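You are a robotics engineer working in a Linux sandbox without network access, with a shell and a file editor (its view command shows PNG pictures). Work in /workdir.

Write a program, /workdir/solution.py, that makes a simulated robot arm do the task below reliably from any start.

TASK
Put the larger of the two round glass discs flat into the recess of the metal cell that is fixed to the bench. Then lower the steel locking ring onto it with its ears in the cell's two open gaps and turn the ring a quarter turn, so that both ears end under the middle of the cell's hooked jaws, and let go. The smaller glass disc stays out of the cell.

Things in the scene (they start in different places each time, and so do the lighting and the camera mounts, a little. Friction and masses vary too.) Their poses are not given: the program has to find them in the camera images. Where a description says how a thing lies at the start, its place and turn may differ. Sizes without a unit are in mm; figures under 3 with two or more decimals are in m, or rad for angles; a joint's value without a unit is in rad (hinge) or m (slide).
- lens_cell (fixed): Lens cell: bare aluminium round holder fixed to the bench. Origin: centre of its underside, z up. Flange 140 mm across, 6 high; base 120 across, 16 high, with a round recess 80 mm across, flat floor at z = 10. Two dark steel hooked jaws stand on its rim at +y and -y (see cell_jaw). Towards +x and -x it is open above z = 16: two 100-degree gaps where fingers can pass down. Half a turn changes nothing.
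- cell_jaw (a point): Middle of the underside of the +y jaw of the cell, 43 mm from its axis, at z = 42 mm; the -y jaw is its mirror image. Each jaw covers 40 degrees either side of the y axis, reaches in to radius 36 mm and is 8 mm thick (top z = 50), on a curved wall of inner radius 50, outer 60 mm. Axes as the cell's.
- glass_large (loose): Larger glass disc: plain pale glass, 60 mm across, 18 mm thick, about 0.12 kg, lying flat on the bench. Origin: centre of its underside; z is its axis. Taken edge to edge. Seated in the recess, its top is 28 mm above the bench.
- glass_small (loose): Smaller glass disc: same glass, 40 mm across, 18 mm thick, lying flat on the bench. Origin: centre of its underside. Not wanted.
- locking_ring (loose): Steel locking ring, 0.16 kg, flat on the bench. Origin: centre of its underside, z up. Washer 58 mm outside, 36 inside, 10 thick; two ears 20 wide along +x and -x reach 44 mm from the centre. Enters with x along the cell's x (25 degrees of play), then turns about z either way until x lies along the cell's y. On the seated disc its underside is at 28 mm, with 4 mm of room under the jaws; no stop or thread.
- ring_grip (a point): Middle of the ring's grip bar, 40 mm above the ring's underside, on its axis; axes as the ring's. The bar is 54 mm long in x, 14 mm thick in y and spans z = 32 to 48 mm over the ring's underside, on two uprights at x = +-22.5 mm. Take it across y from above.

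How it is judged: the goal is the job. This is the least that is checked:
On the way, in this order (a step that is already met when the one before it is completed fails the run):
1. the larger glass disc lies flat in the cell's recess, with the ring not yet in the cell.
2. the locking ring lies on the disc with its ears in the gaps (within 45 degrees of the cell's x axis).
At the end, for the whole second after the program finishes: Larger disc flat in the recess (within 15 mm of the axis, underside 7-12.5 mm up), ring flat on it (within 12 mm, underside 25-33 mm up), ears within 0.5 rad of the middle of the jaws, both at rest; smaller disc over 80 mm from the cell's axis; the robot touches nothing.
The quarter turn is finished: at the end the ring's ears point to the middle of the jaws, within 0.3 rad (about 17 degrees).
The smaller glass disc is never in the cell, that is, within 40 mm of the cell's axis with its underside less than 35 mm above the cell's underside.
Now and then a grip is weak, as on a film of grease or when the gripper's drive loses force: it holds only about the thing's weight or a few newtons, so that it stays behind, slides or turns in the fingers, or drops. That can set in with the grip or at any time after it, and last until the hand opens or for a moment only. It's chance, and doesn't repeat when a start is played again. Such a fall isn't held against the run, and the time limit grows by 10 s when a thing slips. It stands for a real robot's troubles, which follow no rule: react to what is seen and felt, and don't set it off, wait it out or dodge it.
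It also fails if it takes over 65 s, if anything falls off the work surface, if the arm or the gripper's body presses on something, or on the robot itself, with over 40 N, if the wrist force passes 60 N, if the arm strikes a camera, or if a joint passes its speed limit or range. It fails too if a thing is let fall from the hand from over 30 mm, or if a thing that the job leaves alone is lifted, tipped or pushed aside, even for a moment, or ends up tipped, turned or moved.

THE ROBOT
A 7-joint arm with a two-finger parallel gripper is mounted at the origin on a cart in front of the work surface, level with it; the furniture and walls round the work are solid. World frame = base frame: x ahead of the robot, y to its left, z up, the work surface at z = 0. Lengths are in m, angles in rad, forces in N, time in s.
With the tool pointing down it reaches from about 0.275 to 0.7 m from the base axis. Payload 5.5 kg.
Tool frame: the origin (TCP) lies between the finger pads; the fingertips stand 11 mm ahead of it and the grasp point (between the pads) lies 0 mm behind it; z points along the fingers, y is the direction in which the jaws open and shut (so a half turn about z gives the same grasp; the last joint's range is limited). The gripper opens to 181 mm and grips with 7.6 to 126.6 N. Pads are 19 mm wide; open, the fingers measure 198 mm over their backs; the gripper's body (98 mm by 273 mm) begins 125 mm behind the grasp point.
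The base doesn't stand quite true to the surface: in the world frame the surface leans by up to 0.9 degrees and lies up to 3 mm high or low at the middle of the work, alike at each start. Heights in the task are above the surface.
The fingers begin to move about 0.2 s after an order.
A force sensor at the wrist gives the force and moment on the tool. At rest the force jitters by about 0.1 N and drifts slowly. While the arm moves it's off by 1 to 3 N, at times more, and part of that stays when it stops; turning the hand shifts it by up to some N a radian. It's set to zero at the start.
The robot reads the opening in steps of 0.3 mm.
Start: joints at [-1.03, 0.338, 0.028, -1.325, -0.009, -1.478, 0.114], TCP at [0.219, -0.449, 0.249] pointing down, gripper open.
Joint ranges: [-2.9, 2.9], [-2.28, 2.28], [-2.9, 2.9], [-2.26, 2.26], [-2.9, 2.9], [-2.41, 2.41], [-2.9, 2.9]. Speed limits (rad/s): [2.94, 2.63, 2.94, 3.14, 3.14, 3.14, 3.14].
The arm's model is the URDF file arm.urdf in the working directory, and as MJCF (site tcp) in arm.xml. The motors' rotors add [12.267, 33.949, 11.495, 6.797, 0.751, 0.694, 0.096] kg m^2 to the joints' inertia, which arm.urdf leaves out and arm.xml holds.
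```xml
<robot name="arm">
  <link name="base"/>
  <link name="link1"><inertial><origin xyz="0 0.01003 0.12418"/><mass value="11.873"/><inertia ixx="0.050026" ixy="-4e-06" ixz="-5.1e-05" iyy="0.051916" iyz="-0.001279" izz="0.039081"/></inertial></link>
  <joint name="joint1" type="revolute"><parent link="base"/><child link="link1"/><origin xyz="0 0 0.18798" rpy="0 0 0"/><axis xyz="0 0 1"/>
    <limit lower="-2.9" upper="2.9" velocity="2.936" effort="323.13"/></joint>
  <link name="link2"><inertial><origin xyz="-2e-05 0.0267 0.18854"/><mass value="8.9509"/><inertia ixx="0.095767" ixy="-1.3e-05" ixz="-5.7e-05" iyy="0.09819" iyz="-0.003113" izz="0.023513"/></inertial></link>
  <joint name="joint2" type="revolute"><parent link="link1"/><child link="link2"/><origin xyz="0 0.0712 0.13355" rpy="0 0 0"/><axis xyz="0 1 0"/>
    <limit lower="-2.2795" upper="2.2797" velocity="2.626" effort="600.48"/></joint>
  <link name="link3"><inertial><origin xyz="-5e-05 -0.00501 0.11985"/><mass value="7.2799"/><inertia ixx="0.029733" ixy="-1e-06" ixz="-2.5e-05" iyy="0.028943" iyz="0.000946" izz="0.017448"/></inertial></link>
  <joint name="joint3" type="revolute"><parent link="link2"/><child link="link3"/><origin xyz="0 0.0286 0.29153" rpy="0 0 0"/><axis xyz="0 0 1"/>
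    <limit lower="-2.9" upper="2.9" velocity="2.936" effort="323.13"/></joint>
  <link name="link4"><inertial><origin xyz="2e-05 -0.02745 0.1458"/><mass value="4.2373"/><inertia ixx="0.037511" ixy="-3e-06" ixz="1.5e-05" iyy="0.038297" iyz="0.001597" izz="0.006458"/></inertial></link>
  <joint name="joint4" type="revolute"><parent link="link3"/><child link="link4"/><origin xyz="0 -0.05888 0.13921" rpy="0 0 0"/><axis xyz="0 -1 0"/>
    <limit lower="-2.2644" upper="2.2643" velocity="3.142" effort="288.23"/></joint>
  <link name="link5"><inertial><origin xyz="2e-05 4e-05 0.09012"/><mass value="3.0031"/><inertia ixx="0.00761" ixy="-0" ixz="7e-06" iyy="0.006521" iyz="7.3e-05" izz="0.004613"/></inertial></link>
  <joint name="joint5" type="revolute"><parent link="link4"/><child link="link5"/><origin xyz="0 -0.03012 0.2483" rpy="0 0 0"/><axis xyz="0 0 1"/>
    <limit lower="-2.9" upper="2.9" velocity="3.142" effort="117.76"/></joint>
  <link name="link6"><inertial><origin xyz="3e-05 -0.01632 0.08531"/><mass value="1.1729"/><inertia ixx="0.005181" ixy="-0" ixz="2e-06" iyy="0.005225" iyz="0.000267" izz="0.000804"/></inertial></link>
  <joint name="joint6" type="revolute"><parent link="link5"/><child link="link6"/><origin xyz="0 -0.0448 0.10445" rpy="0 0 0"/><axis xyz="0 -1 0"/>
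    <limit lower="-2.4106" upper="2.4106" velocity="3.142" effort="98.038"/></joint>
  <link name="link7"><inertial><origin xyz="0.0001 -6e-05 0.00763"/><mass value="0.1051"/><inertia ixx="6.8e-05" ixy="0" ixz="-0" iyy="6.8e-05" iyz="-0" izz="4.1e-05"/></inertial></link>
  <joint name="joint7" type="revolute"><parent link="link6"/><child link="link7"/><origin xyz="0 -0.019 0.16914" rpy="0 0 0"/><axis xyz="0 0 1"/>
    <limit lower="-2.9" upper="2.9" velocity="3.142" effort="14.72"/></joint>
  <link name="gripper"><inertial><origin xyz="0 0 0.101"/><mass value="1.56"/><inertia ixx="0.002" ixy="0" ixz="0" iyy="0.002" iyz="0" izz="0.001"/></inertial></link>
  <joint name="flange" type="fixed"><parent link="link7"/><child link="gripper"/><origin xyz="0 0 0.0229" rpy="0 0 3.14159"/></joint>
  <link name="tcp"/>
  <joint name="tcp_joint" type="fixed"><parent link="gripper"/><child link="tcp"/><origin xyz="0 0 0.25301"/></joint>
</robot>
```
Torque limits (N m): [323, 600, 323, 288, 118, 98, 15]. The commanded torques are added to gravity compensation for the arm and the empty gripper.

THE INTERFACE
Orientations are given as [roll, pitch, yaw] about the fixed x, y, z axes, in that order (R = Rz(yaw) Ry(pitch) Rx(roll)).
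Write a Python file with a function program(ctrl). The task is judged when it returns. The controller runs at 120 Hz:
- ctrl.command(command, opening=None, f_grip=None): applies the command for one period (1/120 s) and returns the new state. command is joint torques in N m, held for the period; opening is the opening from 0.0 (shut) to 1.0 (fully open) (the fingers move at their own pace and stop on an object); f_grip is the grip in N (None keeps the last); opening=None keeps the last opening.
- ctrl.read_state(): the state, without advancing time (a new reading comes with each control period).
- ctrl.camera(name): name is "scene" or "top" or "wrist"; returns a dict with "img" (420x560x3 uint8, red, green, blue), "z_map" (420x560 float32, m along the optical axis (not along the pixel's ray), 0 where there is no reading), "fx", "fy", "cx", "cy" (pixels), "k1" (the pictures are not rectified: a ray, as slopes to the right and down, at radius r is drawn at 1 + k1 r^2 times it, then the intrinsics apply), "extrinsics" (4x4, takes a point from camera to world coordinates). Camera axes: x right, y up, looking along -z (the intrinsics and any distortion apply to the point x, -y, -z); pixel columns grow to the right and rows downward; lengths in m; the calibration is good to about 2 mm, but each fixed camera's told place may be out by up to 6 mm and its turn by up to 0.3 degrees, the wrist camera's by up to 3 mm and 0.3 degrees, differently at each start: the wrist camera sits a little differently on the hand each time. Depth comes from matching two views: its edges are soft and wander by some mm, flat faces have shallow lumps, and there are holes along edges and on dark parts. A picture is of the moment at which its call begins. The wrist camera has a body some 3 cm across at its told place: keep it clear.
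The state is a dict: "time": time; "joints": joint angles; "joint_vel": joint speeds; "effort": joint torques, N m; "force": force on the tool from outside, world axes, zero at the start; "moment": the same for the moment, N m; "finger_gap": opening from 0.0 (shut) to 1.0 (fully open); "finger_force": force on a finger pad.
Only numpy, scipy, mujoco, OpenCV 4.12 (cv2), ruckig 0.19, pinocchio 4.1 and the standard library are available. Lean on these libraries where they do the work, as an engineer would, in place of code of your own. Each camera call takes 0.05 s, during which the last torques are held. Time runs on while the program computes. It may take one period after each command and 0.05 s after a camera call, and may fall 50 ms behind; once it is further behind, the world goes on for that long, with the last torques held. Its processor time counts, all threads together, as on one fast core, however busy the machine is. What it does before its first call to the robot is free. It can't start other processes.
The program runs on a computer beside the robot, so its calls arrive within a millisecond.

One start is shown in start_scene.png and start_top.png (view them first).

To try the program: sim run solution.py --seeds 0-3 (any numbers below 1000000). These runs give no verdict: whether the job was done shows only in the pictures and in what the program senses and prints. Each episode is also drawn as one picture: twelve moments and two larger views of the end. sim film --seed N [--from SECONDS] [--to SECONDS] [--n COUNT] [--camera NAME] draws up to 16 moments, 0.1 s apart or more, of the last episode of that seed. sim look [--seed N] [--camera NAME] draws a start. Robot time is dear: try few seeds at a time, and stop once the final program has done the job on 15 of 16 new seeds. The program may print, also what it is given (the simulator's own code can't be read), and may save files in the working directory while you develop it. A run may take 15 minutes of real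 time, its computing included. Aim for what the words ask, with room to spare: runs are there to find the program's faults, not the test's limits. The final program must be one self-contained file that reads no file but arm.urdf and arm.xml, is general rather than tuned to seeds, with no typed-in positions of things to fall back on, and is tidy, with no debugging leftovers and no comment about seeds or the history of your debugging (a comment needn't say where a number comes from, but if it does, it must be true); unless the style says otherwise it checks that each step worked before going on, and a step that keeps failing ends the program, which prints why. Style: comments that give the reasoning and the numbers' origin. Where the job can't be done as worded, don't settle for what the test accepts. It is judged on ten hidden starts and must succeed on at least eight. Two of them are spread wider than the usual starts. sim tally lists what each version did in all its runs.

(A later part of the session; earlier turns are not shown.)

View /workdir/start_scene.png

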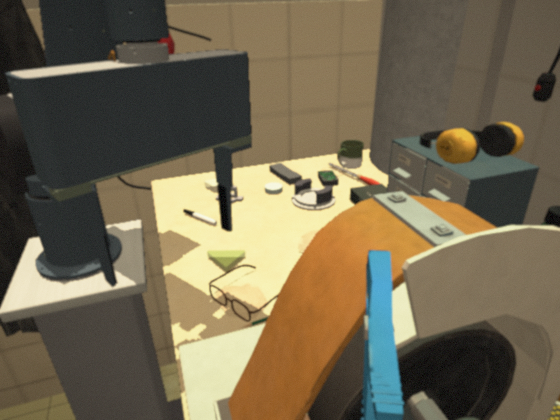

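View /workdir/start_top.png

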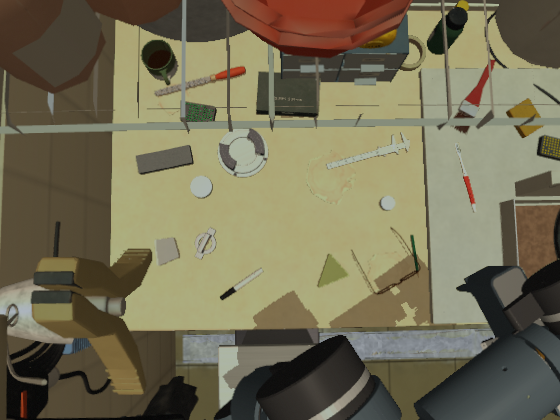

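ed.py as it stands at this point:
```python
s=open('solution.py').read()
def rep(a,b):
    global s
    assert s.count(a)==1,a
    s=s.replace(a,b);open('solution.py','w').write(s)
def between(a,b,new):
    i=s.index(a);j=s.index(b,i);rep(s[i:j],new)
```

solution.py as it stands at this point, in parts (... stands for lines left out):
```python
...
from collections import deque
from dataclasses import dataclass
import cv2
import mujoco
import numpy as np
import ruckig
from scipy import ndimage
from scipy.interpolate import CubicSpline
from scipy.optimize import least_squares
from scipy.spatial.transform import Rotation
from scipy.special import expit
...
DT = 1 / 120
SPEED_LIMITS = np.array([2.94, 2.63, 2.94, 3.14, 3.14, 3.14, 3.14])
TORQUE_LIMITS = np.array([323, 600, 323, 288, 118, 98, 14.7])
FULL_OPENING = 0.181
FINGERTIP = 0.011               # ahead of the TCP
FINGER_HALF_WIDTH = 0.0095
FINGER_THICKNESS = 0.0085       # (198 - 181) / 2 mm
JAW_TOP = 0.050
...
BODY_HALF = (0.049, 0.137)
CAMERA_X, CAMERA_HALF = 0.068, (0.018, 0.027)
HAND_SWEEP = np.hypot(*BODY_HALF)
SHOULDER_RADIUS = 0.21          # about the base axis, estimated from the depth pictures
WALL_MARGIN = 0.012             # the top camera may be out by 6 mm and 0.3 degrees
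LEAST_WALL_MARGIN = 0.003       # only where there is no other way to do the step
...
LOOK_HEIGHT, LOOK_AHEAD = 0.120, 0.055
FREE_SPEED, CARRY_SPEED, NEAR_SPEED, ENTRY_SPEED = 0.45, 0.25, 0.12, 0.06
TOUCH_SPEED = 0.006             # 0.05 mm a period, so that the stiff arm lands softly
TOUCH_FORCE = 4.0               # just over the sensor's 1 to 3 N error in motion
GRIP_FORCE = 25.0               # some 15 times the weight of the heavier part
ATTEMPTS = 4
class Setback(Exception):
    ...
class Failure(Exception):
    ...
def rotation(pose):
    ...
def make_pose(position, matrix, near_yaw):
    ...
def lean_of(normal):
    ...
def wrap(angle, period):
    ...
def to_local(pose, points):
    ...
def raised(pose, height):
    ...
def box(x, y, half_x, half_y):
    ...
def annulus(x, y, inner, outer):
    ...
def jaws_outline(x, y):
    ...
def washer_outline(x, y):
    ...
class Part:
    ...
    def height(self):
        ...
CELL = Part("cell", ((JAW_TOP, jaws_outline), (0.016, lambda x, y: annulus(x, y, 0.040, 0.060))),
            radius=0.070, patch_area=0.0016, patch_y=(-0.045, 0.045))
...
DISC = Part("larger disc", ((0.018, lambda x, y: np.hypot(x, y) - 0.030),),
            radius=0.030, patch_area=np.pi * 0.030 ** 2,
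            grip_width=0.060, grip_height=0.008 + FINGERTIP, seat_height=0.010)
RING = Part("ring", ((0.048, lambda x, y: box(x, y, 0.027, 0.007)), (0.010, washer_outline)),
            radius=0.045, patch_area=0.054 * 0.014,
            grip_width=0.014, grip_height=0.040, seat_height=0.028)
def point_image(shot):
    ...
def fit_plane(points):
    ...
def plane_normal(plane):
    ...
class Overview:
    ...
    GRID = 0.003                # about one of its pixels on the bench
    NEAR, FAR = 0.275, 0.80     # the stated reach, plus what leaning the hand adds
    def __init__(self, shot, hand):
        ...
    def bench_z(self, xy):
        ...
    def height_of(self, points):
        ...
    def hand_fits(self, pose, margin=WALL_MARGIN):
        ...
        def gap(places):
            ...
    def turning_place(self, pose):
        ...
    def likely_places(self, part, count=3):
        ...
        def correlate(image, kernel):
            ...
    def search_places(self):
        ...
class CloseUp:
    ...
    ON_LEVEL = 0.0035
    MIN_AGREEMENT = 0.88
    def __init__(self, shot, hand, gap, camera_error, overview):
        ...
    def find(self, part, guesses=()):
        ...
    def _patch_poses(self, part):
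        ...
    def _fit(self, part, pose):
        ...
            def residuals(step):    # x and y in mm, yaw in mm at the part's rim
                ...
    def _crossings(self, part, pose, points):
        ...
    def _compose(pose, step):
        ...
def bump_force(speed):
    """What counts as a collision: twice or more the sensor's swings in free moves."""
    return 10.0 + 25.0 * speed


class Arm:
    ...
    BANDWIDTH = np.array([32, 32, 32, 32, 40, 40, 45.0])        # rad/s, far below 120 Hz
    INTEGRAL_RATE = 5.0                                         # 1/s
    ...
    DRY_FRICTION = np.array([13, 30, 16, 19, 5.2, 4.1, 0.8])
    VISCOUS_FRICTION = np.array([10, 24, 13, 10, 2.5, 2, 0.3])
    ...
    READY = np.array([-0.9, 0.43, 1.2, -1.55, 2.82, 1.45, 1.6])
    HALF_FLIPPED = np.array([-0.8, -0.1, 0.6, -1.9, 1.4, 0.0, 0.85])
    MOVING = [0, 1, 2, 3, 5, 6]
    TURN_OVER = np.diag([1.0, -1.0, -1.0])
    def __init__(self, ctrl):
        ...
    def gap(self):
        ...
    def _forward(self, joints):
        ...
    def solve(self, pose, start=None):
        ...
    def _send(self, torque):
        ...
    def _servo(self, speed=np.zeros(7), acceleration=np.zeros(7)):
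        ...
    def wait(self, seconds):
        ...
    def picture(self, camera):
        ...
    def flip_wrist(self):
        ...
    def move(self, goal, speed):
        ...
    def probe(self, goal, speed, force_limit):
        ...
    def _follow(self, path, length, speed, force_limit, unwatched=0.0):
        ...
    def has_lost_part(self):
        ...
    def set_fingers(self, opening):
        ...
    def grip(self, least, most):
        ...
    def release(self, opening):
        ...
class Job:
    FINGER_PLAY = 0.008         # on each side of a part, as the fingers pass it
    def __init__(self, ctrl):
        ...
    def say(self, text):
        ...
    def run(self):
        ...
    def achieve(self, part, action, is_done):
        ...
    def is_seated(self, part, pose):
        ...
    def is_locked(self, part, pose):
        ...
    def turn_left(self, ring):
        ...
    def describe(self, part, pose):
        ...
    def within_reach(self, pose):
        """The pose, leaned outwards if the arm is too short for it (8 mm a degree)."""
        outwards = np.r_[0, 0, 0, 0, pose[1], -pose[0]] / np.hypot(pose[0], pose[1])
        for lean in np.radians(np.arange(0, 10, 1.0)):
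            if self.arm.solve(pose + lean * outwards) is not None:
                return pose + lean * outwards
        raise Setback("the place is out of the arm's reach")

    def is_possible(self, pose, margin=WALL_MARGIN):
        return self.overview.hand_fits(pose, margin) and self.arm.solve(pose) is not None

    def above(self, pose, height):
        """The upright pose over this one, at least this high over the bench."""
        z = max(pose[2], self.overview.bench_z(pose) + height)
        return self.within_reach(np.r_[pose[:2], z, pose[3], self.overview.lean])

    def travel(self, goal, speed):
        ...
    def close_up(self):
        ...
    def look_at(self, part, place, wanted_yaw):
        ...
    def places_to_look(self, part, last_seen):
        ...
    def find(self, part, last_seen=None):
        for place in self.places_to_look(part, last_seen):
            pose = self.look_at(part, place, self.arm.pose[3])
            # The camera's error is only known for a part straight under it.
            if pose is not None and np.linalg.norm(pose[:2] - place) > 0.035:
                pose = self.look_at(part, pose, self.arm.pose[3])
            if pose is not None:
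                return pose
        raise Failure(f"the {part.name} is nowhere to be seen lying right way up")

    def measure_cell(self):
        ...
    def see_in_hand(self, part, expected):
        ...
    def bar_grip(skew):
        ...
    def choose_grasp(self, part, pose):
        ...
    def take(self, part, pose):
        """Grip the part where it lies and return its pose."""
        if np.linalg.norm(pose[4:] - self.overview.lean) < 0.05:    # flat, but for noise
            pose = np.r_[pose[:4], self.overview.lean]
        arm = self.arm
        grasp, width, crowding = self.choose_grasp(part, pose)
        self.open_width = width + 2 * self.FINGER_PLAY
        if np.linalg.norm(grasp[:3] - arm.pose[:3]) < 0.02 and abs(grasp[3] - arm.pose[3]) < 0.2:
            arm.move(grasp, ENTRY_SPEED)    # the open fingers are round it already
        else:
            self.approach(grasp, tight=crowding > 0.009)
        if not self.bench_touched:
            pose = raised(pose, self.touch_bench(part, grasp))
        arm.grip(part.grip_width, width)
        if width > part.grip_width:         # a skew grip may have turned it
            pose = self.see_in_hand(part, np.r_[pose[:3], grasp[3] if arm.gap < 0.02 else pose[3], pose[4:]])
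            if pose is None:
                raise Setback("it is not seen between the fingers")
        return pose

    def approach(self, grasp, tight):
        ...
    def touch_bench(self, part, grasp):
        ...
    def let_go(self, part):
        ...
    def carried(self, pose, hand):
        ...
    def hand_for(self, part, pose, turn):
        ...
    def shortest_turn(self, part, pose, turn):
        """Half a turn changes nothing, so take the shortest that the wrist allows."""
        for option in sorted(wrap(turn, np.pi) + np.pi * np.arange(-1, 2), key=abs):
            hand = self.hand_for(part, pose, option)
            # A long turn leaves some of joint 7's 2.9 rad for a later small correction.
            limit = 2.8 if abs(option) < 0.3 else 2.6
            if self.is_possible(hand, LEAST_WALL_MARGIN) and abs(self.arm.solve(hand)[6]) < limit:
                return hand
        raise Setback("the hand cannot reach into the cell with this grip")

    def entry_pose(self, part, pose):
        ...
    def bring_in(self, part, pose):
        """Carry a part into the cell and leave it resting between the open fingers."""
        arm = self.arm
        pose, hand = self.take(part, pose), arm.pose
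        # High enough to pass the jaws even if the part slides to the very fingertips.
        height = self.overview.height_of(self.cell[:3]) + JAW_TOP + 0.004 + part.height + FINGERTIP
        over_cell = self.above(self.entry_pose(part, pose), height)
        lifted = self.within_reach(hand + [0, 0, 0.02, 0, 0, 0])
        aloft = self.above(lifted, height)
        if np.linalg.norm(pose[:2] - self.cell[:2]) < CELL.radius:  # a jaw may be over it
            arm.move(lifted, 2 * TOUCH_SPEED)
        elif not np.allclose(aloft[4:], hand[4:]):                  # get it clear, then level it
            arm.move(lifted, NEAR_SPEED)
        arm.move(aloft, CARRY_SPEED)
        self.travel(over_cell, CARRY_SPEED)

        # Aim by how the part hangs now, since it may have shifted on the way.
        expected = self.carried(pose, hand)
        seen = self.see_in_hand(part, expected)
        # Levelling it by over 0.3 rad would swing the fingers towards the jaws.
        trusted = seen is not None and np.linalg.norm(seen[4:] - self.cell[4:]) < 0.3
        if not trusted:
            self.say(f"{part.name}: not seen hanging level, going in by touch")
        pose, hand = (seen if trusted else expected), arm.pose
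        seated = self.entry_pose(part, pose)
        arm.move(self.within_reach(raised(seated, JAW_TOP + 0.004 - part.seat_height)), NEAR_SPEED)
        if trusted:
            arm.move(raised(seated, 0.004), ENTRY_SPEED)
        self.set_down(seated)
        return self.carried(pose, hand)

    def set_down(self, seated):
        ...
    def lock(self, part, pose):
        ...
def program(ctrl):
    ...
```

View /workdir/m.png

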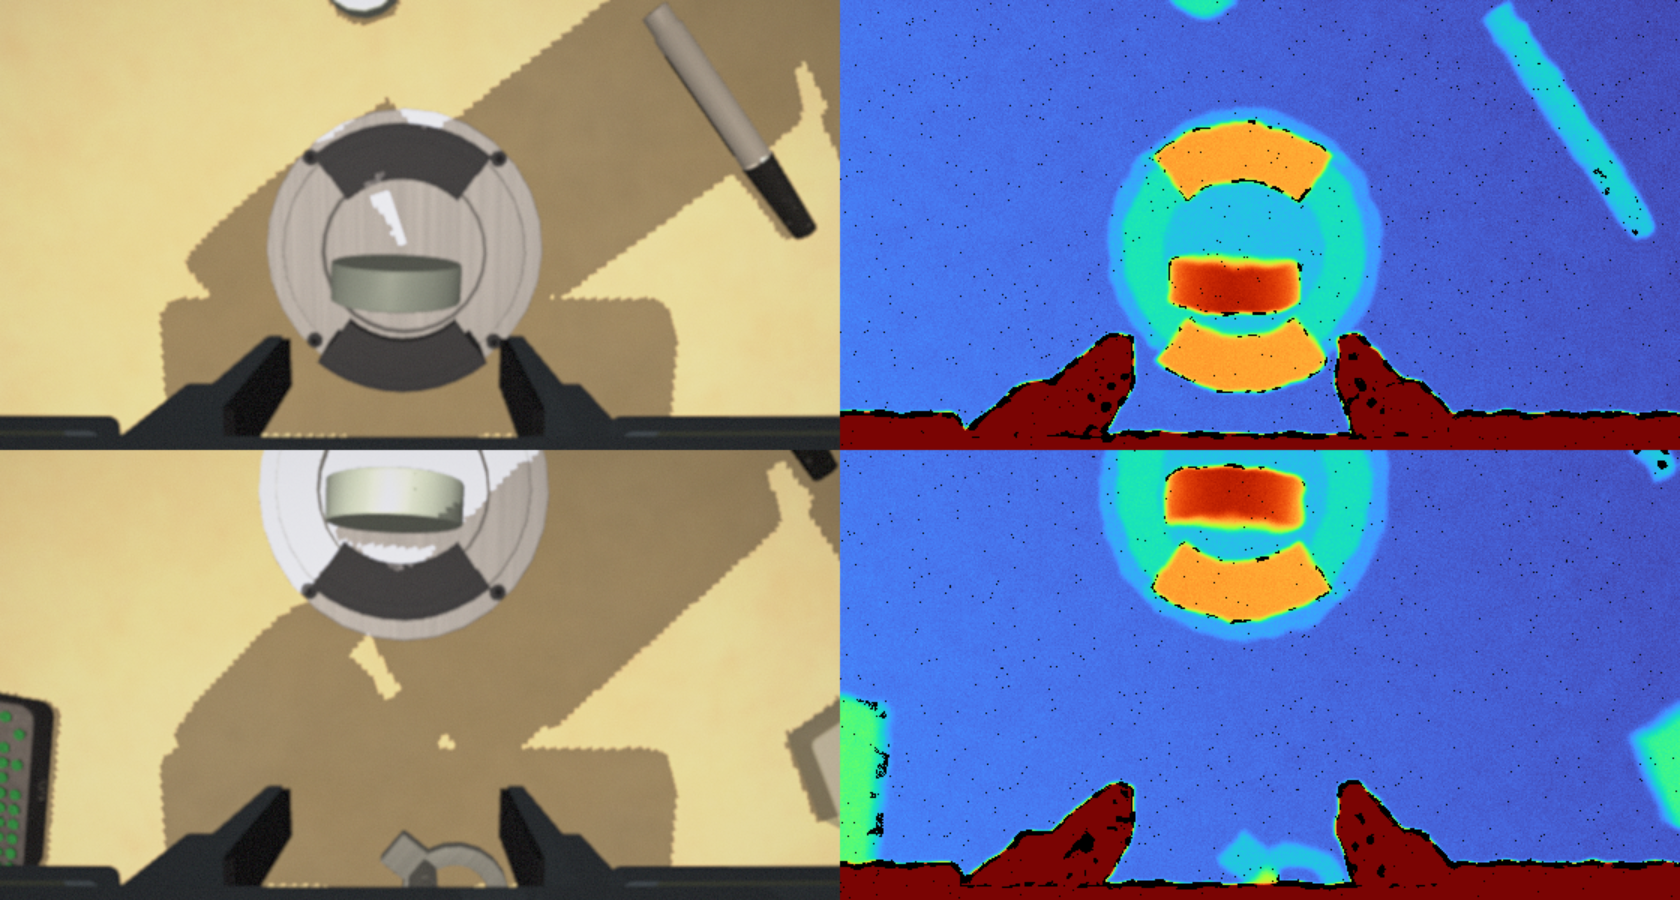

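```bash
cd /workdir; python - <<'E'
from ed import *
between("    def is_possible(","    def above(",'''    def is_possible(self, pose, margin=WALL_MARGIN, most_wound=2.6):
        """Free and reachable, with some of joint 7's 2.9 rad left for the moves around it."""
        joints = self.arm.solve(pose) if self.overview.hand_fits(pose, margin) else None
        return joints is not None and abs(joints[6]) < most_wound

''')
between("            # A long turn leaves","                return hand",'''            # A small correction may use up the reserve that a long turn leaves.
            if self.is_possible(hand, LEAST_WALL_MARGIN, 2.85 if abs(option) < 0.3 else 2.6):
''')
rep('''        pose, hand = self.take(part, pose), arm.pose
''','''        pose, hand = self.take(part, pose), arm.pose
        x, y, z = to_local(self.cell, pose[:3])
        if part is DISC and np.hypot(x, y) < 0.04 and z < 0.02:
            # Fallen half on the rim, it may be under a jaw. Shift it to the middle
            # 9 mm above the floor: over the 6 mm rim, and 5 mm below the jaws.
            seated = self.entry_pose(part, pose)
            arm.move(hand + [0, 0, 0.004, 0, 0, 0], 2 * TOUCH_SPEED)
            arm.move(raised(seated, 0.009), 2 * TOUCH_SPEED)
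            self.set_down(seated)
            return self.carried(pose, hand)

''')
rep("if np.linalg.norm(pose[:2] - self.cell[:2]) < CELL.radius:  # a jaw","if np.hypot(x, y) < CELL.radius:            # a jaw")
rep("hand[4:]):                  # get it clear","hand[4:]):  # get it clear")
rep("is nowhere to be seen lying right way up","is not to be found: it is hidden, on its edge or tipped over")
E
sed -i 's/^_MODES=.*/_MODES=[dict(disc=(.022,0),skew=45),dict(skew=25)]/' inj.py; echo 0 > n.txt; cat solution.py rec.py inj.py > dbg.py; sim run dbg.py --seeds 14-15
```

```text
seed 14: ran (41.93 s, 0.74 s of it while the program computed)
  peaks (forces smoothed over 0.04 s; joint_speed as a share of its limit): {'wrist_N': 23.16, 'joint_speed': 0.66}
  printed:
    {'disc': (0.022, 0), 'skew': 45}
          fit cell [ 0.6292  0.0373  0.0034 -2.7726  0.0008 -0.0112] 0.967
          fit cell [ 0.6295  0.0374  0.0035 -2.7846 -0.0045 -0.0105] 0.95
      6.7 s  cell at x 0.629, y 0.037
          fit larger disc [ 0.4121 -0.1084  0.0008  2.3174 -0.0077 -0.0127] 0.989
          probe 12.4 True short by mm [-0.1  0.   6.8]
          cam err [-0.0883  0.1361  3.16  ] [ 0.0144 -0.0001 -0.0117]
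          probe 18.1 True short by mm [-0.5  0.  36.5]
     18.6 s  larger disc: TEST misplaced
          fit larger disc [ 0.6141  0.0311  0.0138  1.1083 -0.0502  0.1051] 0.986
     19.8 s  larger disc: 16.4 mm from the cell's axis, 13.7 mm up, leaning 7.4 deg
          probe 25.6 True short by mm [-0.   0.   3.3]
          fit larger disc [ 0.6291  0.0374  0.0103  1.6538  0.0038 -0.016 ] 0.985
     27.3 s  larger disc: 0.1 mm from the cell's axis, 10.0 mm up, leaning 0.2 deg
          fit ring [ 0.4932  0.0134 -0.0015 -1.9819  0.0025 -0.0115] 0.996
          fit ring [ 0.4926  0.0132 -0.002   5.0944 -0.006  -0.0136] 0.987
          fit ring [ 0.6289  0.0375  0.0726  3.5089 -0.0023 -0.0104] 0.991
          probe 34.6 True short by mm [-0.1 -0.   2.7]
          fit ring [ 0.6279  0.0368  0.0278  3.4991 -0.0053 -0.0111] 0.97
     35.5 s  ring: 1.2 mm from the cell's axis, 27.5 mm up, leaning 0.4 deg, ears 89.7 deg from mid-jaw
          probe 38.9 True short by mm [-0.   0.   3.4]
          fit ring [ 0.6291  0.0369  0.0282  1.9308 -0.0061 -0.0106] 0.964
     40.5 s  ring: 0.5 mm from the cell's axis, 27.9 mm up, leaning 0.4 deg, ears 0.2 deg from mid-jaw
     40.5 s  done: the disc is seated and the ring is locked
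    d/r34806.pkl
seed 15: ran (32.37 s, 0.6 s of it while the program computed)
  peaks (forces smoothed over 0.04 s; joint_speed as a share of its limit): {'wrist_N': 9.7, 'joint_speed': 0.65}
  printed:
    {'skew': 25}
          fit cell [ 0.5587 -0.0968  0.0011  2.6862 -0.0041 -0.0128] 0.953
          fit cell [ 0.564  -0.0986  0.0012  2.6854 -0.0004 -0.0176] 0.962
      6.4 s  cell at x 0.562, y -0.096
          fit larger disc [ 0.6548  0.165   0.0019  2.8982 -0.0021 -0.0177] 0.999
          probe 11.3 True short by mm [-0.1 -0.   8.9]
          cam err [0.0993 3.278  1.11  ] [ 0.0107  0.0035 -0.0076]
          fit larger disc [ 0.5615 -0.0961  0.065   3.2967  0.0053 -0.019 ] 0.996
          probe 16.1 True short by mm [-0.  -0.   3.8]
          fit larger disc [ 0.5627 -0.096   0.01   -2.372   0.0031 -0.0179] 0.973
     17.8 s  larger disc: 0.9 mm from the cell's axis, 9.9 mm up, leaning 0.4 deg
          fit ring [ 0.4763  0.0348 -0.0013 -2.7514  0.0016 -0.0142] 0.988
          fit ring [ 0.4761  0.0344 -0.0007  3.9683  0.0046 -0.0117] 0.99
          fit ring [ 0.5618 -0.0962  0.0735  2.6839  0.0016 -0.0112] 0.998
          probe 24.7 True short by mm [-0.  -0.   3.7]
          fit ring [ 0.5613 -0.0957  0.0285  2.6861 -0.0025 -0.0169] 0.974
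     25.6 s  ring: 0.6 mm from the cell's axis, 28.4 mm up, leaning 0.5 deg, ears 90.0 deg from mid-jaw
          probe 29.4 False short by mm [0. 0. 0.]
          fit ring [ 0.5616 -0.0964  0.0281 -2.0299 -0.001  -0.0159] 0.969
     31.0 s  ring: 0.3 mm from the cell's axis, 28.1 mm up, leaning 0.4 deg, ears 0.2 deg from mid-jaw
     31.0 s  done: the disc is seated and the ring is locked
    d/r35184.pkl
seed 14 drawn, picture: /workdir/pics/film_20_14.png
seed 15 drawn, picture: /workdir/pics/film_20_15.png
2 run
```

```bash
cd /workdir; python - <<'E'
from ed import *
rep("What counts as a collision: twice or more the sensor's swings in free moves.","What counts as a collision: over the sensor's swings in free moves (8 N measured).")
rep('''            pose = self.see_in_hand(part, np.r_[pose[:3], grasp[3] if arm.gap < 0.02 else pose[3], pose[4:]])
''','''            yaw = grasp[3] if arm.gap < 0.02 else pose[3]
            pose = self.see_in_hand(part, np.r_[pose[:3], yaw, pose[4:]])
''')
rep('''        if trusted:
            arm.move(raised(seated, 0.004), ENTRY_SPEED)''','''        if trusted:     # the height is then known to about 1 mm, so feel for the last 4 only
            arm.move(raised(seated, 0.004), ENTRY_SPEED)''')
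rep('''            # The camera's error is only known for a part straight under it.''','''            # The camera's error is only known straight under it, and clutter cut off
            # by the picture's edge can pass for a part, so centre it and look again.''')
E
sed -n '20,60p;/^def bump_force/,/^class Job/p' solution.py; sim run solution.py --seeds 100-107 | grep -v "drawn\|printed"
```

```text
from scipy import ndimage
from scipy.interpolate import CubicSpline
from scipy.optimize import least_squares
from scipy.spatial.transform import Rotation
from scipy.special import expit

# Robot and cell, from the task description.
DT = 1 / 120
SPEED_LIMITS = np.array([2.94, 2.63, 2.94, 3.14, 3.14, 3.14, 3.14])
TORQUE_LIMITS = np.array([323, 600, 323, 288, 118, 98, 14.7])
FULL_OPENING = 0.181
FINGERTIP = 0.011               # ahead of the TCP
FINGER_HALF_WIDTH = 0.0095
FINGER_THICKNESS = 0.0085       # (198 - 181) / 2 mm
JAW_TOP = 0.050

# Plan outline of the hand: the 98 x 273 mm body, and the camera (3 cm across, told
# place 68 mm along x and 9 mm to one side).
BODY_HALF = (0.049, 0.137)
CAMERA_X, CAMERA_HALF = 0.068, (0.018, 0.027)
HAND_SWEEP = np.hypot(*BODY_HALF)
SHOULDER_RADIUS = 0.21          # about the base axis, estimated from the depth pictures
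WALL_MARGIN = 0.012             # the top camera may be out by 6 mm and 0.3 degrees
LEAST_WALL_MARGIN = 0.003       # only where there is no other way to do the step

# Looking from here puts a part almost straight under the wrist camera, and the
# fingertips clear even a ring that stands on the jaws (98 mm).
LOOK_HEIGHT, LOOK_AHEAD = 0.120, 0.055

FREE_SPEED, CARRY_SPEED, NEAR_SPEED, ENTRY_SPEED = 0.45, 0.25, 0.12, 0.06
TOUCH_SPEED = 0.006             # 0.05 mm a period, so that the stiff arm lands softly
TOUCH_FORCE = 4.0               # just over the sensor's 1 to 3 N error in motion
GRIP_FORCE = 25.0               # some 15 times the weight of the heavier part
ATTEMPTS = 4


class Setback(Exception):
    """A step went wrong in a way that a fresh look and another try may mend."""


class Failure(Exception):
def bump_force(speed):
    """What counts as a collision: over the sensor's swings in free moves (8 N measured)."""
    return 10.0 + 25.0 * speed


class Arm:
    """Computed-torque control along straight lines, watching force and grip."""

    BANDWIDTH = np.array([32, 32, 32, 32, 40, 40, 45.0])        # rad/s, far below 120 Hz
    INTEGRAL_RATE = 5.0                                         # 1/s
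    # Joint friction, a little under what free moves of this arm were measured to need.
    DRY_FRICTION = np.array([13, 30, 16, 19, 5.2, 4.1, 0.8])
    VISCOUS_FRICTION = np.array([10, 24, 13, 10, 2.5, 2, 0.3])
    # The posture for the work: wrist flipped, tool down, 0.5 m ahead and 0.2 m up.
    # Joint 5 stays as it is here, short of its stop, which leans the elbow to the right.
    READY = np.array([-0.9, 0.43, 1.2, -1.55, 2.82, 1.45, 1.6])
    HALF_FLIPPED = np.array([-0.8, -0.1, 0.6, -1.9, 1.4, 0.0, 0.85])
    MOVING = [0, 1, 2, 3, 5, 6]
    TURN_OVER = np.diag([1.0, -1.0, -1.0])

    def __init__(self, ctrl):
        self.model = mujoco.MjModel.from_xml_path("arm.xml")
        self.model.opt.gravity[:] = 0       # the robot compensates gravity itself
        self.data = mujoco.MjData(self.model)
        self.ctrl = ctrl
        self.state = ctrl.read_state()
        self.joints = self.state["joints"].copy()               # commanded
        self.pose = make_pose(*self._forward(self.joints), self.joints[0] - self.joints[6])
        self.integral = np.zeros(7)
        self.still_for = 0.0
        self.opening = FULL_OPENING
        self.held_width = None

    @property
    def gap(self):
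        return self.state["finger_gap"] * FULL_OPENING

    def _forward(self, joints):
        self.data.qpos[:] = joints
        mujoco.mj_kinematics(self.model, self.data)
        tcp = self.data.site("tcp")
        return tcp.xpos.copy(), tcp.xmat.reshape(3, 3) @ self.TURN_OVER

    def solve(self, pose, start=None):
        """Joint angles for a hand pose, or None if it is not comfortably reachable."""
        if start is None:
            bearing = np.arctan2(pose[1], pose[0])
            start = np.r_[self.READY[0] + bearing, self.READY[1:6], bearing + np.pi - pose[3]]
        joints, target, jacobian = np.array(start), rotation(pose), np.zeros((6, 7))
        for _ in range(15):
            position, matrix = self._forward(joints)
            error = np.r_[pose[:3] - position, cv2.Rodrigues(target @ matrix.T)[0].ravel()]
            if np.abs(error).max() < 1e-7:
                in_range = np.all(np.abs(joints) < self.model.jnt_range[:, 1] - 0.04)
                return joints if in_range and joints[3] < -0.35 else None   # never a straight arm
            mujoco.mj_comPos(self.model, self.data)
            mujoco.mj_jacSite(self.model, self.data, jacobian[:3], jacobian[3:], self.model.site("tcp").id)
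            step = np.linalg.lstsq(jacobian[:, self.MOVING], error, rcond=None)[0]
            joints[self.MOVING] += step * min(1.0, 0.5 / np.abs(step).max())
        return None

    def _send(self, torque):
        self.state = self.ctrl.command(np.clip(torque, -TORQUE_LIMITS, TORQUE_LIMITS),
                                       opening=self.opening / FULL_OPENING, f_grip=GRIP_FORCE)

    def _servo(self, speed=np.zeros(7), acceleration=np.zeros(7)):
        self.data.qpos[:], self.data.qvel[:] = self.state["joints"], speed
        mujoco.mj_forward(self.model, self.data)
        spring, rest = np.zeros((2, 7))
        mujoco.mj_mulM(self.model, self.data, spring,
                       self.BANDWIDTH ** 2 * (self.joints - self.state["joints"]))
        mujoco.mj_mulM(self.model, self.data, rest,
                       acceleration + 1.8 * self.BANDWIDTH * (speed - self.state["joint_vel"]))
        # Soon after a move the integral fades, or it would wind up against friction
        # and creep into whatever the hand touches.
        self.still_for = 0.0 if speed.any() else self.still_for + DT
        self.integral += self.INTEGRAL_RATE * DT * (spring if self.still_for < 0.15 else -2 * self.integral)
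        friction = self.DRY_FRICTION * np.tanh(speed / 0.005) + self.VISCOUS_FRICTION * speed
        self._send(spring + rest + self.integral + friction + self.data.qfrc_bias)

    def wait(self, seconds):
        for _ in range(round(seconds / DT)):
            self._servo()

    def picture(self, camera):
        """A picture taken at rest, and the hand's pose in it."""
        self.wait(0.1)
        # The last torques are held through the exposure and the image processing,
        # so they must be free of feedback noise. Joint friction holds the arm.
        self._send(np.zeros(7))
        hand = make_pose(*self._forward(self.state["joints"]), self.pose[3])
        shot = self.ctrl.camera(camera)
        self.state = self.ctrl.read_state()
        return shot, hand

    def flip_wrist(self):
        """Go from the start posture to the one for the work.

        At the start the housing of joint 6 sticks out about 0.15 m to the left of the
        tool, where it would strike the wall beside the bench. Flipped, it is on the
        open side. Half way the tool points outwards, so the arm draws back meanwhile,
        which keeps the fingers well short of the back wall.
        """
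        path = CubicSpline([0, 0.5, 1], [self.joints, self.HALF_FLIPPED, self.READY])
        track = [self._forward(joints)[0] for joints in path(np.linspace(0, 1, 10))]
        length = np.linalg.norm(np.diff(track, axis=0), axis=1).sum()
        if self._follow(path, length, FREE_SPEED, bump_force(FREE_SPEED))[1]:
            raise Failure("the hand met something while the wrist was being flipped")
        self.pose = make_pose(*self._forward(self.joints), np.pi - self.joints[6])

    def move(self, goal, speed):
        if self.probe(goal, speed, bump_force(speed)):
            raise Setback("the hand met something in its way")

    def probe(self, goal, speed, force_limit):
        """Move straight towards the goal; stop and return True on meeting resistance."""
        start, change = self.pose, goal - self.pose
        # Turning counts as the travel of a point at the radius of the ring's ears.
        length = max(np.linalg.norm(change[:3]), RING.radius * np.linalg.norm(change[3:]))
        if length < 1e-4:
            return False
        knots = np.linspace(0, 1, 4 + int(length / 0.025))
        solutions = [self.joints]
        for share in knots[1:]:
            solutions.append(self.solve(start + share * change, solutions[-1]))
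            if solutions[-1] is None:
                raise Setback("the way leads out of the arm's reach")
        # Rising out of a contact changes the force too; that is over within 0.7 mm.
        unwatched = 0.0007 / length if change[2] > 0.9 * length else 0.0
        share, met = self._follow(CubicSpline(knots, solutions), length, speed, force_limit, unwatched)
        self.pose = start + share * change
        if self.has_lost_part():
            raise Setback("it slipped out of the fingers")
        return met

    def _follow(self, path, length, speed, force_limit, unwatched=0.0):
        """Run along a joint path; return the share covered and whether it met resistance."""
        slopes = np.abs(path(path.x, 1)).max(axis=0) + 1e-9
        # At most 1.5 m/s^2 and 6 rad/s^2, and 65 % of each joint's speed limit.
        timer, now, then = ruckig.Ruckig(1, DT), ruckig.InputParameter(1), ruckig.OutputParameter(1)
        acceleration = min(min(1.5, 12 * speed) / length, 6.0 / slopes.max())
        now.current_position, now.target_position = [0.0], [1.0]
        now.max_velocity = [min(speed / length, np.min(0.65 * SPEED_LIMITS / slopes))]
        now.max_acceleration, now.max_jerk = [acceleration], [acceleration / 0.08]

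        # The sensor's error changes slowly, and a contact of this stiff arm quickly,
        # so the force is compared with that of a quarter of a second before.
        forces = deque([self.state["force"]], maxlen=round(0.25 / DT))
        met = braking = False
        result = ruckig.Result.Working
        while result == ruckig.Result.Working:
            result = timer.update(now, then)
            then.pass_to_input(now)
            share, rate = then.new_position[0], then.new_velocity[0]
            self.joints, slope = path(share), path(share, 1)
            self._servo(slope * rate, slope * then.new_acceleration[0] + path(share, 2) * rate ** 2)
            if braking:
                continue
            if share < unwatched:
                forces.clear()
            forces.append(self.state["force"])
            met = np.linalg.norm(forces[-1] - forces[0]) > force_limit
            braking = met or self.has_lost_part()
            if braking:
                now.max_acceleration, now.max_jerk = [2 * acceleration], [acceleration / 0.01]
            if met:             # ease off: go back two periods' travel and 0.1 mm of give
                now.target_position = [max(0.0, share - 2 * DT * rate - 1e-4 / length)]
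            elif braking:       # only stop, as the lost part may lie on the way back
                now.control_interface = ruckig.ControlInterface.Velocity
        return share, met

    def has_lost_part(self):
        return self.held_width is not None and self.gap < self.held_width - 0.005

    def set_fingers(self, opening):
        """Order an opening and wait until the fingers have stopped."""
        self.opening = opening
        if abs(self.gap - opening) < 0.001:
            return
        self.wait(0.3)          # they start 0.2 s after the order
        for _ in range(25):
            before = self.gap
            self.wait(0.07)
            if abs(self.gap - before) < 0.0005:
                break

    def grip(self, least, most):
        """Close on a part that should leave a gap between these two widths."""
        self.set_fingers(0.0)
        if not least - 0.003 < self.gap < most + 0.004:
            raise Setback(f"the fingers closed to {self.gap * 1e3:.0f} mm, which is not its width")
        self.held_width = least

    def release(self, opening):
        self.held_width = None
        self.set_fingers(opening)


# ---------------------------------------------------------------- the job

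class Job:
seed 100: ran (31.06 s, 0.5 s of it while the program computed)
  peaks (forces smoothed over 0.04 s; joint_speed as a share of its limit): {'wrist_N': 30.01, 'joint_speed': 0.65}
      6.3 s  cell at x 0.564, y 0.005
     17.1 s  larger disc: 0.5 mm from the cell's axis, 10.0 mm up, leaning 0.2 deg
     24.9 s  ring: 0.4 mm from the cell's axis, 28.0 mm up, leaning 0.2 deg, ears 89.1 deg from mid-jaw
     29.6 s  ring: 0.7 mm from the cell's axis, 28.1 mm up, leaning 0.3 deg, ears 0.1 deg from mid-jaw
     29.6 s  done: the disc is seated and the ring is locked
seed 101: ran (33.25 s, 0.62 s of it while the program computed)
  peaks (forces smoothed over 0.04 s; joint_speed as a share of its limit): {'wrist_N': 16.5, 'joint_speed': 0.65}
      6.8 s  cell at x 0.651, y -0.033
     18.6 s  larger disc: 1.0 mm from the cell's axis, 10.1 mm up, leaning 0.5 deg
     27.1 s  ring: 0.7 mm from the cell's axis, 27.9 mm up, leaning 0.2 deg, ears 89.2 deg from mid-jaw
     31.8 s  ring: 0.5 mm from the cell's axis, 28.0 mm up, leaning 0.2 deg, ears 0.5 deg from mid-jaw
     31.8 s  done: the disc is seated and the ring is locked
seed 102: ran (32.48 s, 0.47 s of it while the program computed)
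  peaks (forces smoothed over 0.04 s; joint_speed as a share of its limit): {'wrist_N': 13.16, 'joint_speed': 0.64}
      7.0 s  cell at x 0.692, y 0.095
     18.6 s  larger disc: 0.4 mm from the cell's axis, 10.0 mm up, leaning 0.3 deg
     26.2 s  ring: 0.6 mm from the cell's axis, 27.6 mm up, leaning 0.3 deg, ears 89.8 deg from mid-jaw
     31.1 s  ring: 0.2 mm from the cell's axis, 28.0 mm up, leaning 0.4 deg, ears 0.7 deg from mid-jaw
     31.1 s  done: the disc is seated and the ring is locked
seed 103: ran (32.12 s, 0.57 s of it while the program computed)
  peaks (forces smoothed over 0.04 s; joint_speed as a share of its limit): {'wrist_N': 17.09, 'joint_speed': 0.65}
      6.4 s  cell at x 0.586, y -0.081
     17.3 s  larger disc: 0.2 mm from the cell's axis, 9.9 mm up, leaning 0.3 deg
     25.9 s  ring: 0.9 mm from the cell's axis, 28.3 mm up, leaning 0.3 deg, ears 88.7 deg from mid-jaw
     30.7 s  ring: 0.5 mm from the cell's axis, 28.0 mm up, leaning 0.7 deg, ears 0.2 deg from mid-jaw
     30.7 s  done: the disc is seated and the ring is locked
seed 104: ran (30.98 s, 0.68 s of it while the program computed)
  peaks (forces smoothed over 0.04 s; joint_speed as a share of its limit): {'wrist_N': 12.87, 'joint_speed': 0.64}
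      6.7 s  cell at x 0.618, y 0.057
     17.6 s  larger disc: 0.8 mm from the cell's axis, 10.0 mm up, leaning 0.4 deg
     24.9 s  ring: 0.7 mm from the cell's axis, 27.9 mm up, leaning 0.1 deg, ears 89.3 deg from mid-jaw
     29.6 s  ring: 0.3 mm from the cell's axis, 28.0 mm up, leaning 0.3 deg, ears 0.3 deg from mid-jaw
     29.6 s  done: the disc is seated and the ring is locked
seed 105: ran (32.35 s, 0.52 s of it while the program computed)
  peaks (forces smoothed over 0.04 s; joint_speed as a share of its limit): {'wrist_N': 11.75, 'joint_speed': 0.65}
      6.9 s  cell at x 0.678, y 0.041
     17.6 s  larger disc: 0.6 mm from the cell's axis, 9.9 mm up, leaning 0.9 deg
     26.2 s  ring: 0.4 mm from the cell's axis, 28.2 mm up, leaning 0.3 deg, ears 89.9 deg from mid-jaw
     30.9 s  ring: 0.6 mm from the cell's axis, 28.0 mm up, leaning 0.5 deg, ears 0.6 deg from mid-jaw
     30.9 s  done: the disc is seated and the ring is locked
seed 106: ran (30.81 s, 0.47 s of it while the program computed)
  peaks (forces smoothed over 0.04 s; joint_speed as a share of its limit): {'wrist_N': 10.1, 'joint_speed': 0.65}
      6.3 s  cell at x 0.592, y -0.082
     17.1 s  larger disc: 0.6 mm from the cell's axis, 9.9 mm up, leaning 0.5 deg
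     24.6 s  ring: 0.8 mm from the cell's axis, 28.1 mm up, leaning 0.3 deg, ears 89.3 deg from mid-jaw
     29.4 s  ring: 0.7 mm from the cell's axis, 28.0 mm up, leaning 0.3 deg, ears 0.8 deg from mid-jaw
     29.4 s  done: the disc is seated and the ring is locked
seed 107: ran (31.85 s, 0.52 s of it while the program computed)
  peaks (forces smoothed over 0.04 s; joint_speed as a share of its limit): {'wrist_N': 14.22, 'joint_speed': 0.65}
      6.4 s  cell at x 0.591, y 0.029
     17.6 s  larger disc: 0.3 mm from the cell's axis, 9.9 mm up, leaning 0.2 deg
     25.7 s  ring: 0.7 mm from the cell's axis, 28.2 mm up, leaning 0.2 deg, ears 88.3 deg from mid-jaw
     30.4 s  ring: 0.4 mm from the cell's axis, 28.1 mm up, leaning 0.4 deg, ears 0.1 deg from mid-jaw
     30.4 s  done: the disc is seated and the ring is locked
8 run
```

```bash
cd /workdir; sim run solution.py --seeds 108-115 | grep -v "drawn\|printed"; sim tally; python -c "
import cv2,glob,numpy as np
I=[cv2.resize(cv2.imread(glob.glob('pics/film_*_%d.png'%s)[0])[675:],None,fx=.55,fy=.55,interpolation=cv2.INTER_AREA) for s in range(100,116)];I+=[I[0]*0]*2
cv2.imwrite('m.png',np.vstack([np.hstack(I[k:k+3]) for k in range(0,18,3)]))"
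```

View /workdir/m.png

```text
seed 108: ran (31.41 s, 0.56 s of it while the program computed)
  peaks (forces smoothed over 0.04 s; joint_speed as a share of its limit): {'wrist_N': 16.82, 'joint_speed': 0.64}
      6.6 s  cell at x 0.620, y 0.079
     16.9 s  larger disc: 0.4 mm from the cell's axis, 10.0 mm up, leaning 0.0 deg
     25.1 s  ring: 0.8 mm from the cell's axis, 28.0 mm up, leaning 0.2 deg, ears 89.6 deg from mid-jaw
     29.9 s  ring: 0.6 mm from the cell's axis, 28.0 mm up, leaning 0.1 deg, ears 0.1 deg from mid-jaw
     29.9 s  done: the disc is seated and the ring is locked
seed 109: ran (32.02 s, 0.6 s of it while the program computed)
  peaks (forces smoothed over 0.04 s; joint_speed as a share of its limit): {'wrist_N': 18.43, 'joint_speed': 0.65}
      6.8 s  cell at x 0.644, y -0.000
     18.4 s  larger disc: 0.7 mm from the cell's axis, 9.9 mm up, leaning 0.2 deg
     25.8 s  ring: 0.2 mm from the cell's axis, 28.4 mm up, leaning 0.4 deg, ears 89.3 deg from mid-jaw
     30.6 s  ring: 0.2 mm from the cell's axis, 28.1 mm up, leaning 0.5 deg, ears 0.7 deg from mid-jaw
     30.6 s  done: the disc is seated and the ring is locked
seed 110: ran (30.62 s, 0.4 s of it while the program computed)
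  peaks (forces smoothed over 0.04 s; joint_speed as a share of its limit): {'wrist_N': 20.15, 'joint_speed': 0.64}
      6.6 s  cell at x 0.637, y 0.005
     17.2 s  larger disc: 0.4 mm from the cell's axis, 9.9 mm up, leaning 0.4 deg
     24.5 s  ring: 0.1 mm from the cell's axis, 28.1 mm up, leaning 0.3 deg, ears 89.7 deg from mid-jaw
     29.2 s  ring: 1.2 mm from the cell's axis, 28.1 mm up, leaning 0.3 deg, ears 0.8 deg from mid-jaw
     29.2 s  done: the disc is seated and the ring is locked
seed 111: ran (34.97 s, 0.7 s of it while the program computed)
  peaks (forces smoothed over 0.04 s; joint_speed as a share of its limit): {'wrist_N': 14.76, 'joint_speed': 0.65}
      6.5 s  cell at x 0.604, y 0.005
     20.1 s  larger disc: 0.7 mm from the cell's axis, 9.8 mm up, leaning 0.2 deg
     28.7 s  ring: 0.3 mm from the cell's axis, 28.2 mm up, leaning 0.3 deg, ears 89.9 deg from mid-jaw
     33.6 s  ring: 0.6 mm from the cell's axis, 28.0 mm up, leaning 0.3 deg, ears 0.1 deg from mid-jaw
     33.6 s  done: the disc is seated and the ring is locked
seed 112: ran (31.39 s, 0.53 s of it while the program computed)
  peaks (forces smoothed over 0.04 s; joint_speed as a share of its limit): {'wrist_N': 13.78, 'joint_speed': 0.65}
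      6.7 s  cell at x 0.618, y 0.074
     17.6 s  larger disc: 0.5 mm from the cell's axis, 9.9 mm up, leaning 0.4 deg
     25.2 s  ring: 0.5 mm from the cell's axis, 28.3 mm up, leaning 0.7 deg, ears 89.4 deg from mid-jaw
     30.0 s  ring: 1.0 mm from the cell's axis, 28.2 mm up, leaning 0.3 deg, ears 0.2 deg from mid-jaw
     30.0 s  done: the disc is seated and the ring is locked
seed 113: ran (36.21 s, 0.72 s of it while the program computed)
  peaks (forces smoothed over 0.04 s; joint_speed as a share of its limit): {'wrist_N': 12.54, 'joint_speed': 0.65}
     10.5 s  cell at x 0.676, y -0.031
     22.2 s  larger disc: 0.4 mm from the cell's axis, 10.0 mm up, leaning 0.6 deg
     30.1 s  ring: 0.2 mm from the cell's axis, 28.2 mm up, leaning 0.2 deg, ears 89.6 deg from mid-jaw
     34.8 s  ring: 0.4 mm from the cell's axis, 28.1 mm up, leaning 0.8 deg, ears 0.5 deg from mid-jaw
     34.8 s  done: the disc is seated and the ring is locked
seed 114: ran (31.88 s, 0.47 s of it while the program computed)
  peaks (forces smoothed over 0.04 s; joint_speed as a share of its limit): {'wrist_N': 11.1, 'joint_speed': 0.65}
      6.7 s  cell at x 0.655, y 0.058
     18.0 s  larger disc: 0.2 mm from the cell's axis, 9.9 mm up, leaning 0.3 deg
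     25.7 s  ring: 0.4 mm from the cell's axis, 27.8 mm up, leaning 0.1 deg, ears 88.9 deg from mid-jaw
     30.5 s  ring: 0.5 mm from the cell's axis, 27.9 mm up, leaning 0.1 deg, ears 0.5 deg from mid-jaw
     30.5 s  done: the disc is seated and the ring is locked
seed 115: ran (31.41 s, 0.52 s of it while the program computed)
  peaks (forces smoothed over 0.04 s; joint_speed as a share of its limit): {'wrist_N': 11.4, 'joint_speed': 0.65}
      6.7 s  cell at x 0.642, y -0.022
     17.1 s  larger disc: 0.2 mm from the cell's axis, 10.0 mm up, leaning 0.4 deg
     25.2 s  ring: 0.3 mm from the cell's axis, 27.9 mm up, leaning 0.3 deg, ears 89.9 deg from mid-jaw
     30.0 s  ring: 1.0 mm from the cell's axis, 28.0 mm up, leaning 0.3 deg, ears 0.3 deg from mid-jaw
     30.0 s  done: the disc is seated and the ring is locked
8 run
version 1, p0.py: 1 runs, on seeds 0; peak wrist force 0 N, highest fall 0 mm, largest shift of a thing to be left alone 0 mm
version 2, p1.py: 1 runs, on seeds 0; peak wrist force 2 N, highest fall 0 mm, largest shift of a thing to be left alone 0 mm
version 3, dbg.py: 2 runs, on seeds 0-1; peak wrist force 18 N, highest fall 0 mm, largest shift of a thing to be left alone 0 mm
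version 4, dbg.py: 3 runs, on seeds 0,3-4; peak wrist force 19 N, highest fall 6 mm, largest shift of a thing to be left alone 0 mm
version 5, dbg.py: 6 runs, on seeds 5-10; peak wrist force 39 N, highest fall 0 mm, largest shift of a thing to be left alone 0 mm
version 6, dbg.py: 2 runs, on seeds 8-9; peak wrist force 20 N, highest fall 0 mm, largest shift of a thing to be left alone 0 mm
version 7, dbg.py: 3 runs, on seeds 11-13; peak wrist force 22 N, highest fall 10 mm, largest shift of a thing to be left alone 0 mm
version 8, dbg.py: 2 runs, on seeds 14-15; peak wrist force 23 N, highest fall 0 mm, largest shift of a thing to be left alone 0 mm
version 9, solution.py as it stands: 16 runs, on seeds 100-115; peak wrist force 30 N, highest fall 0 mm, largest shift of a thing to be left alone 0 mm
```

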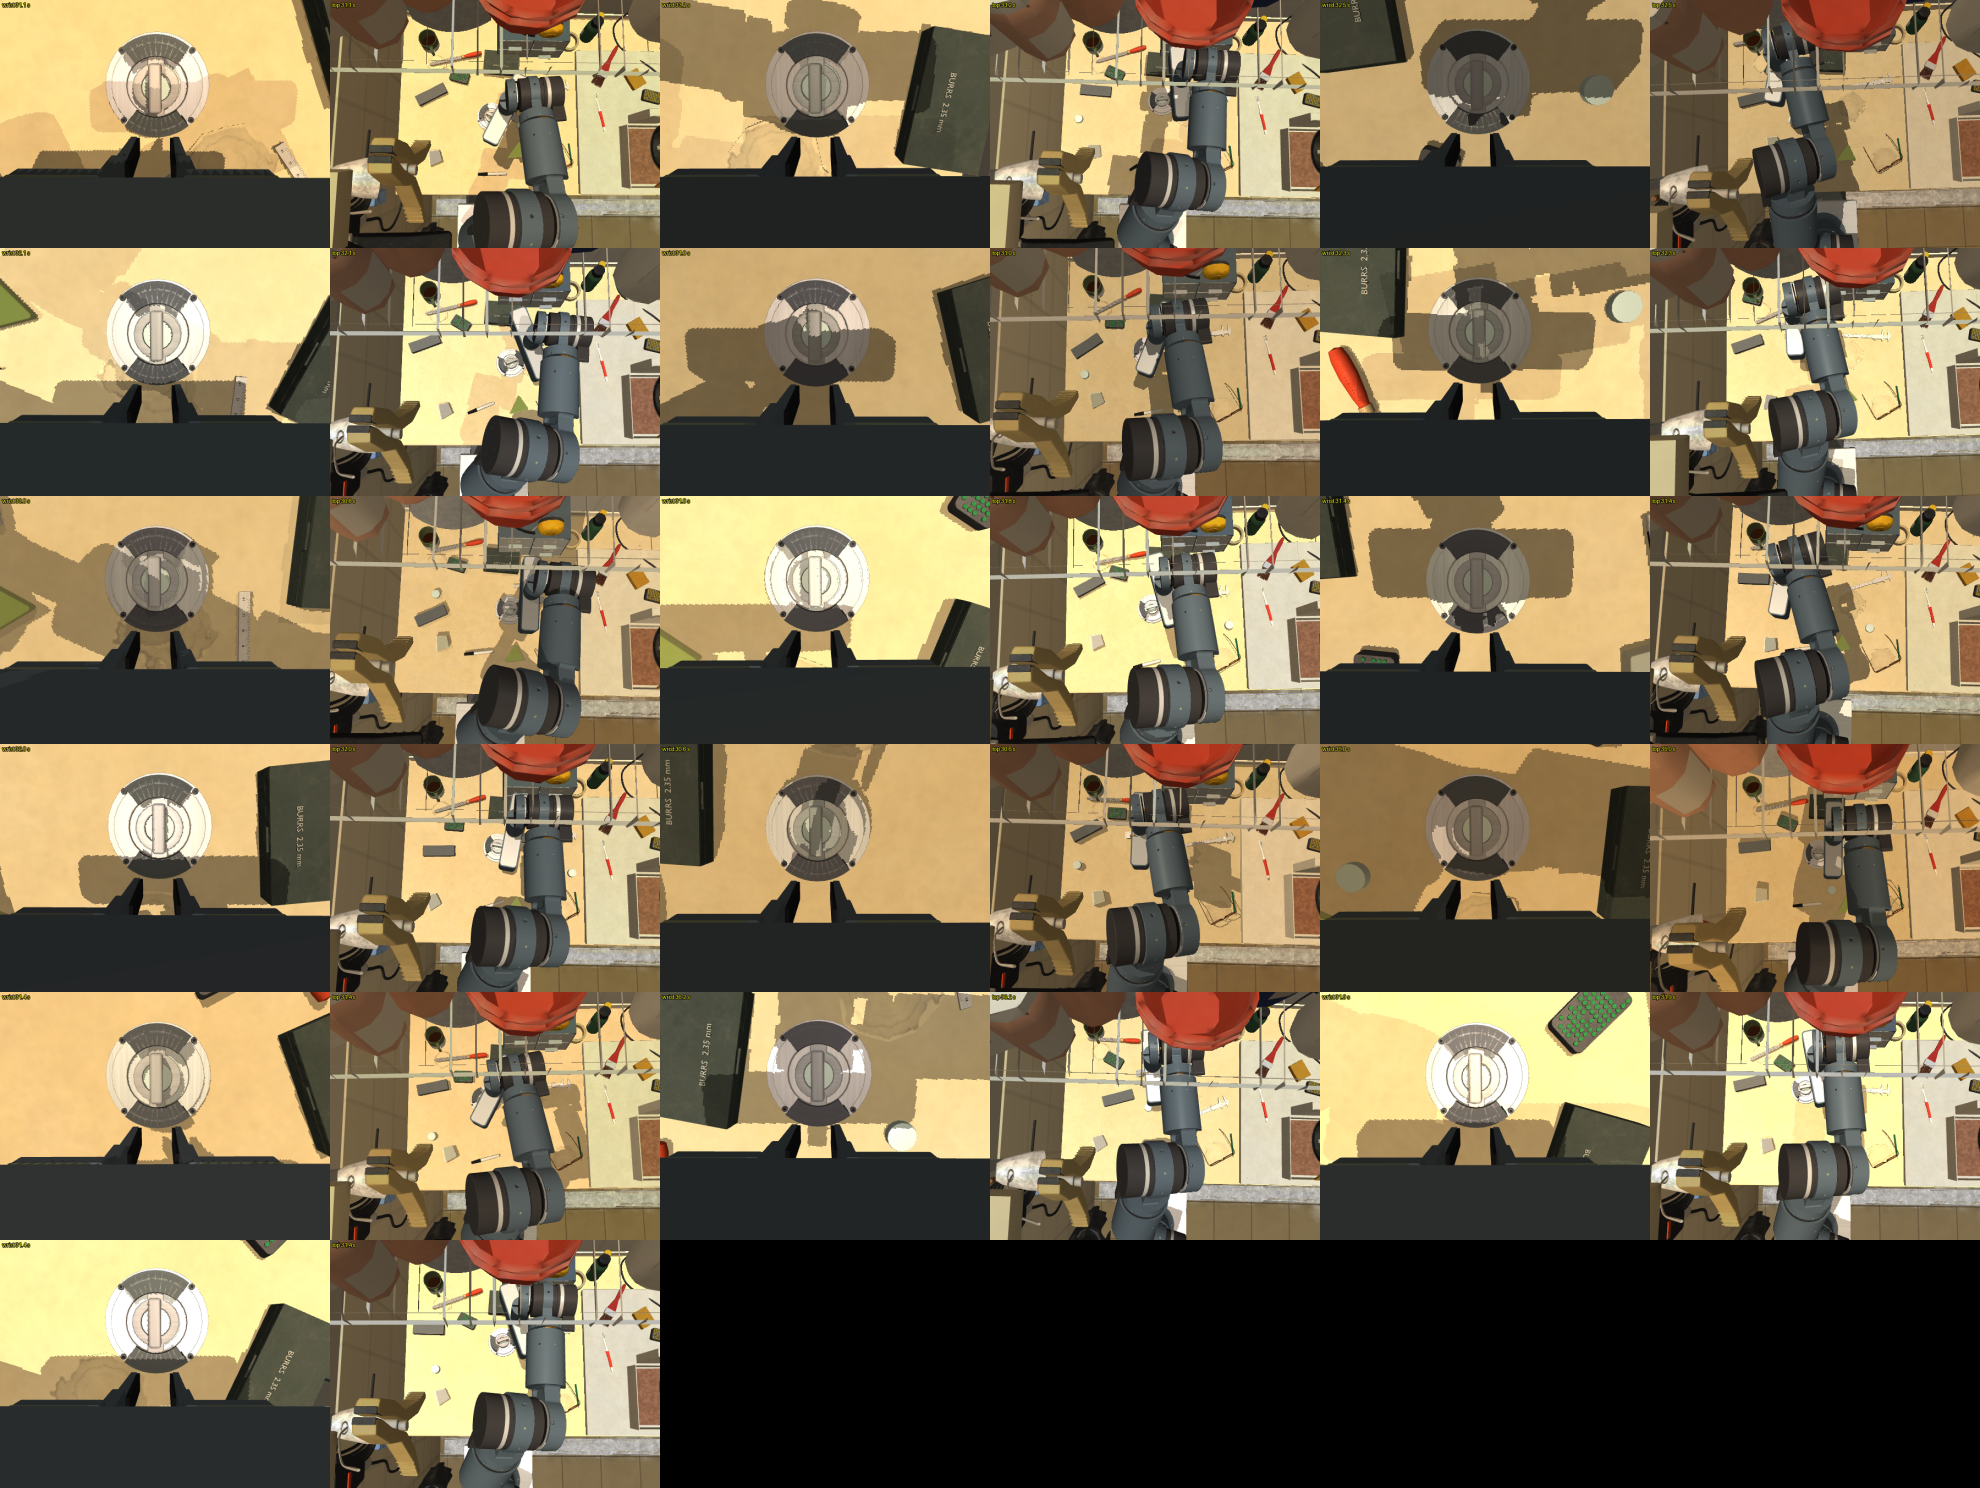

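```bash
cd /workdir; rm -rf d __pycache__ p0.py p1.py dry.py t1.py t2.py t3.py u.py ed.py rec.py inj.py dbg.py n.txt m.png; ls; grep -nic "seed\|pickle\|open(" solution.py; sim tally | tail -1
```

```text
arm.urdf
arm.xml
pics
solution.py
start_scene.png
start_top.png
0
version 9, solution.py as it stands: 16 runs, on seeds 100-115; peak wrist force 30 N, highest fall 0 mm, largest shift of a thing to be left alone 0 mm
```

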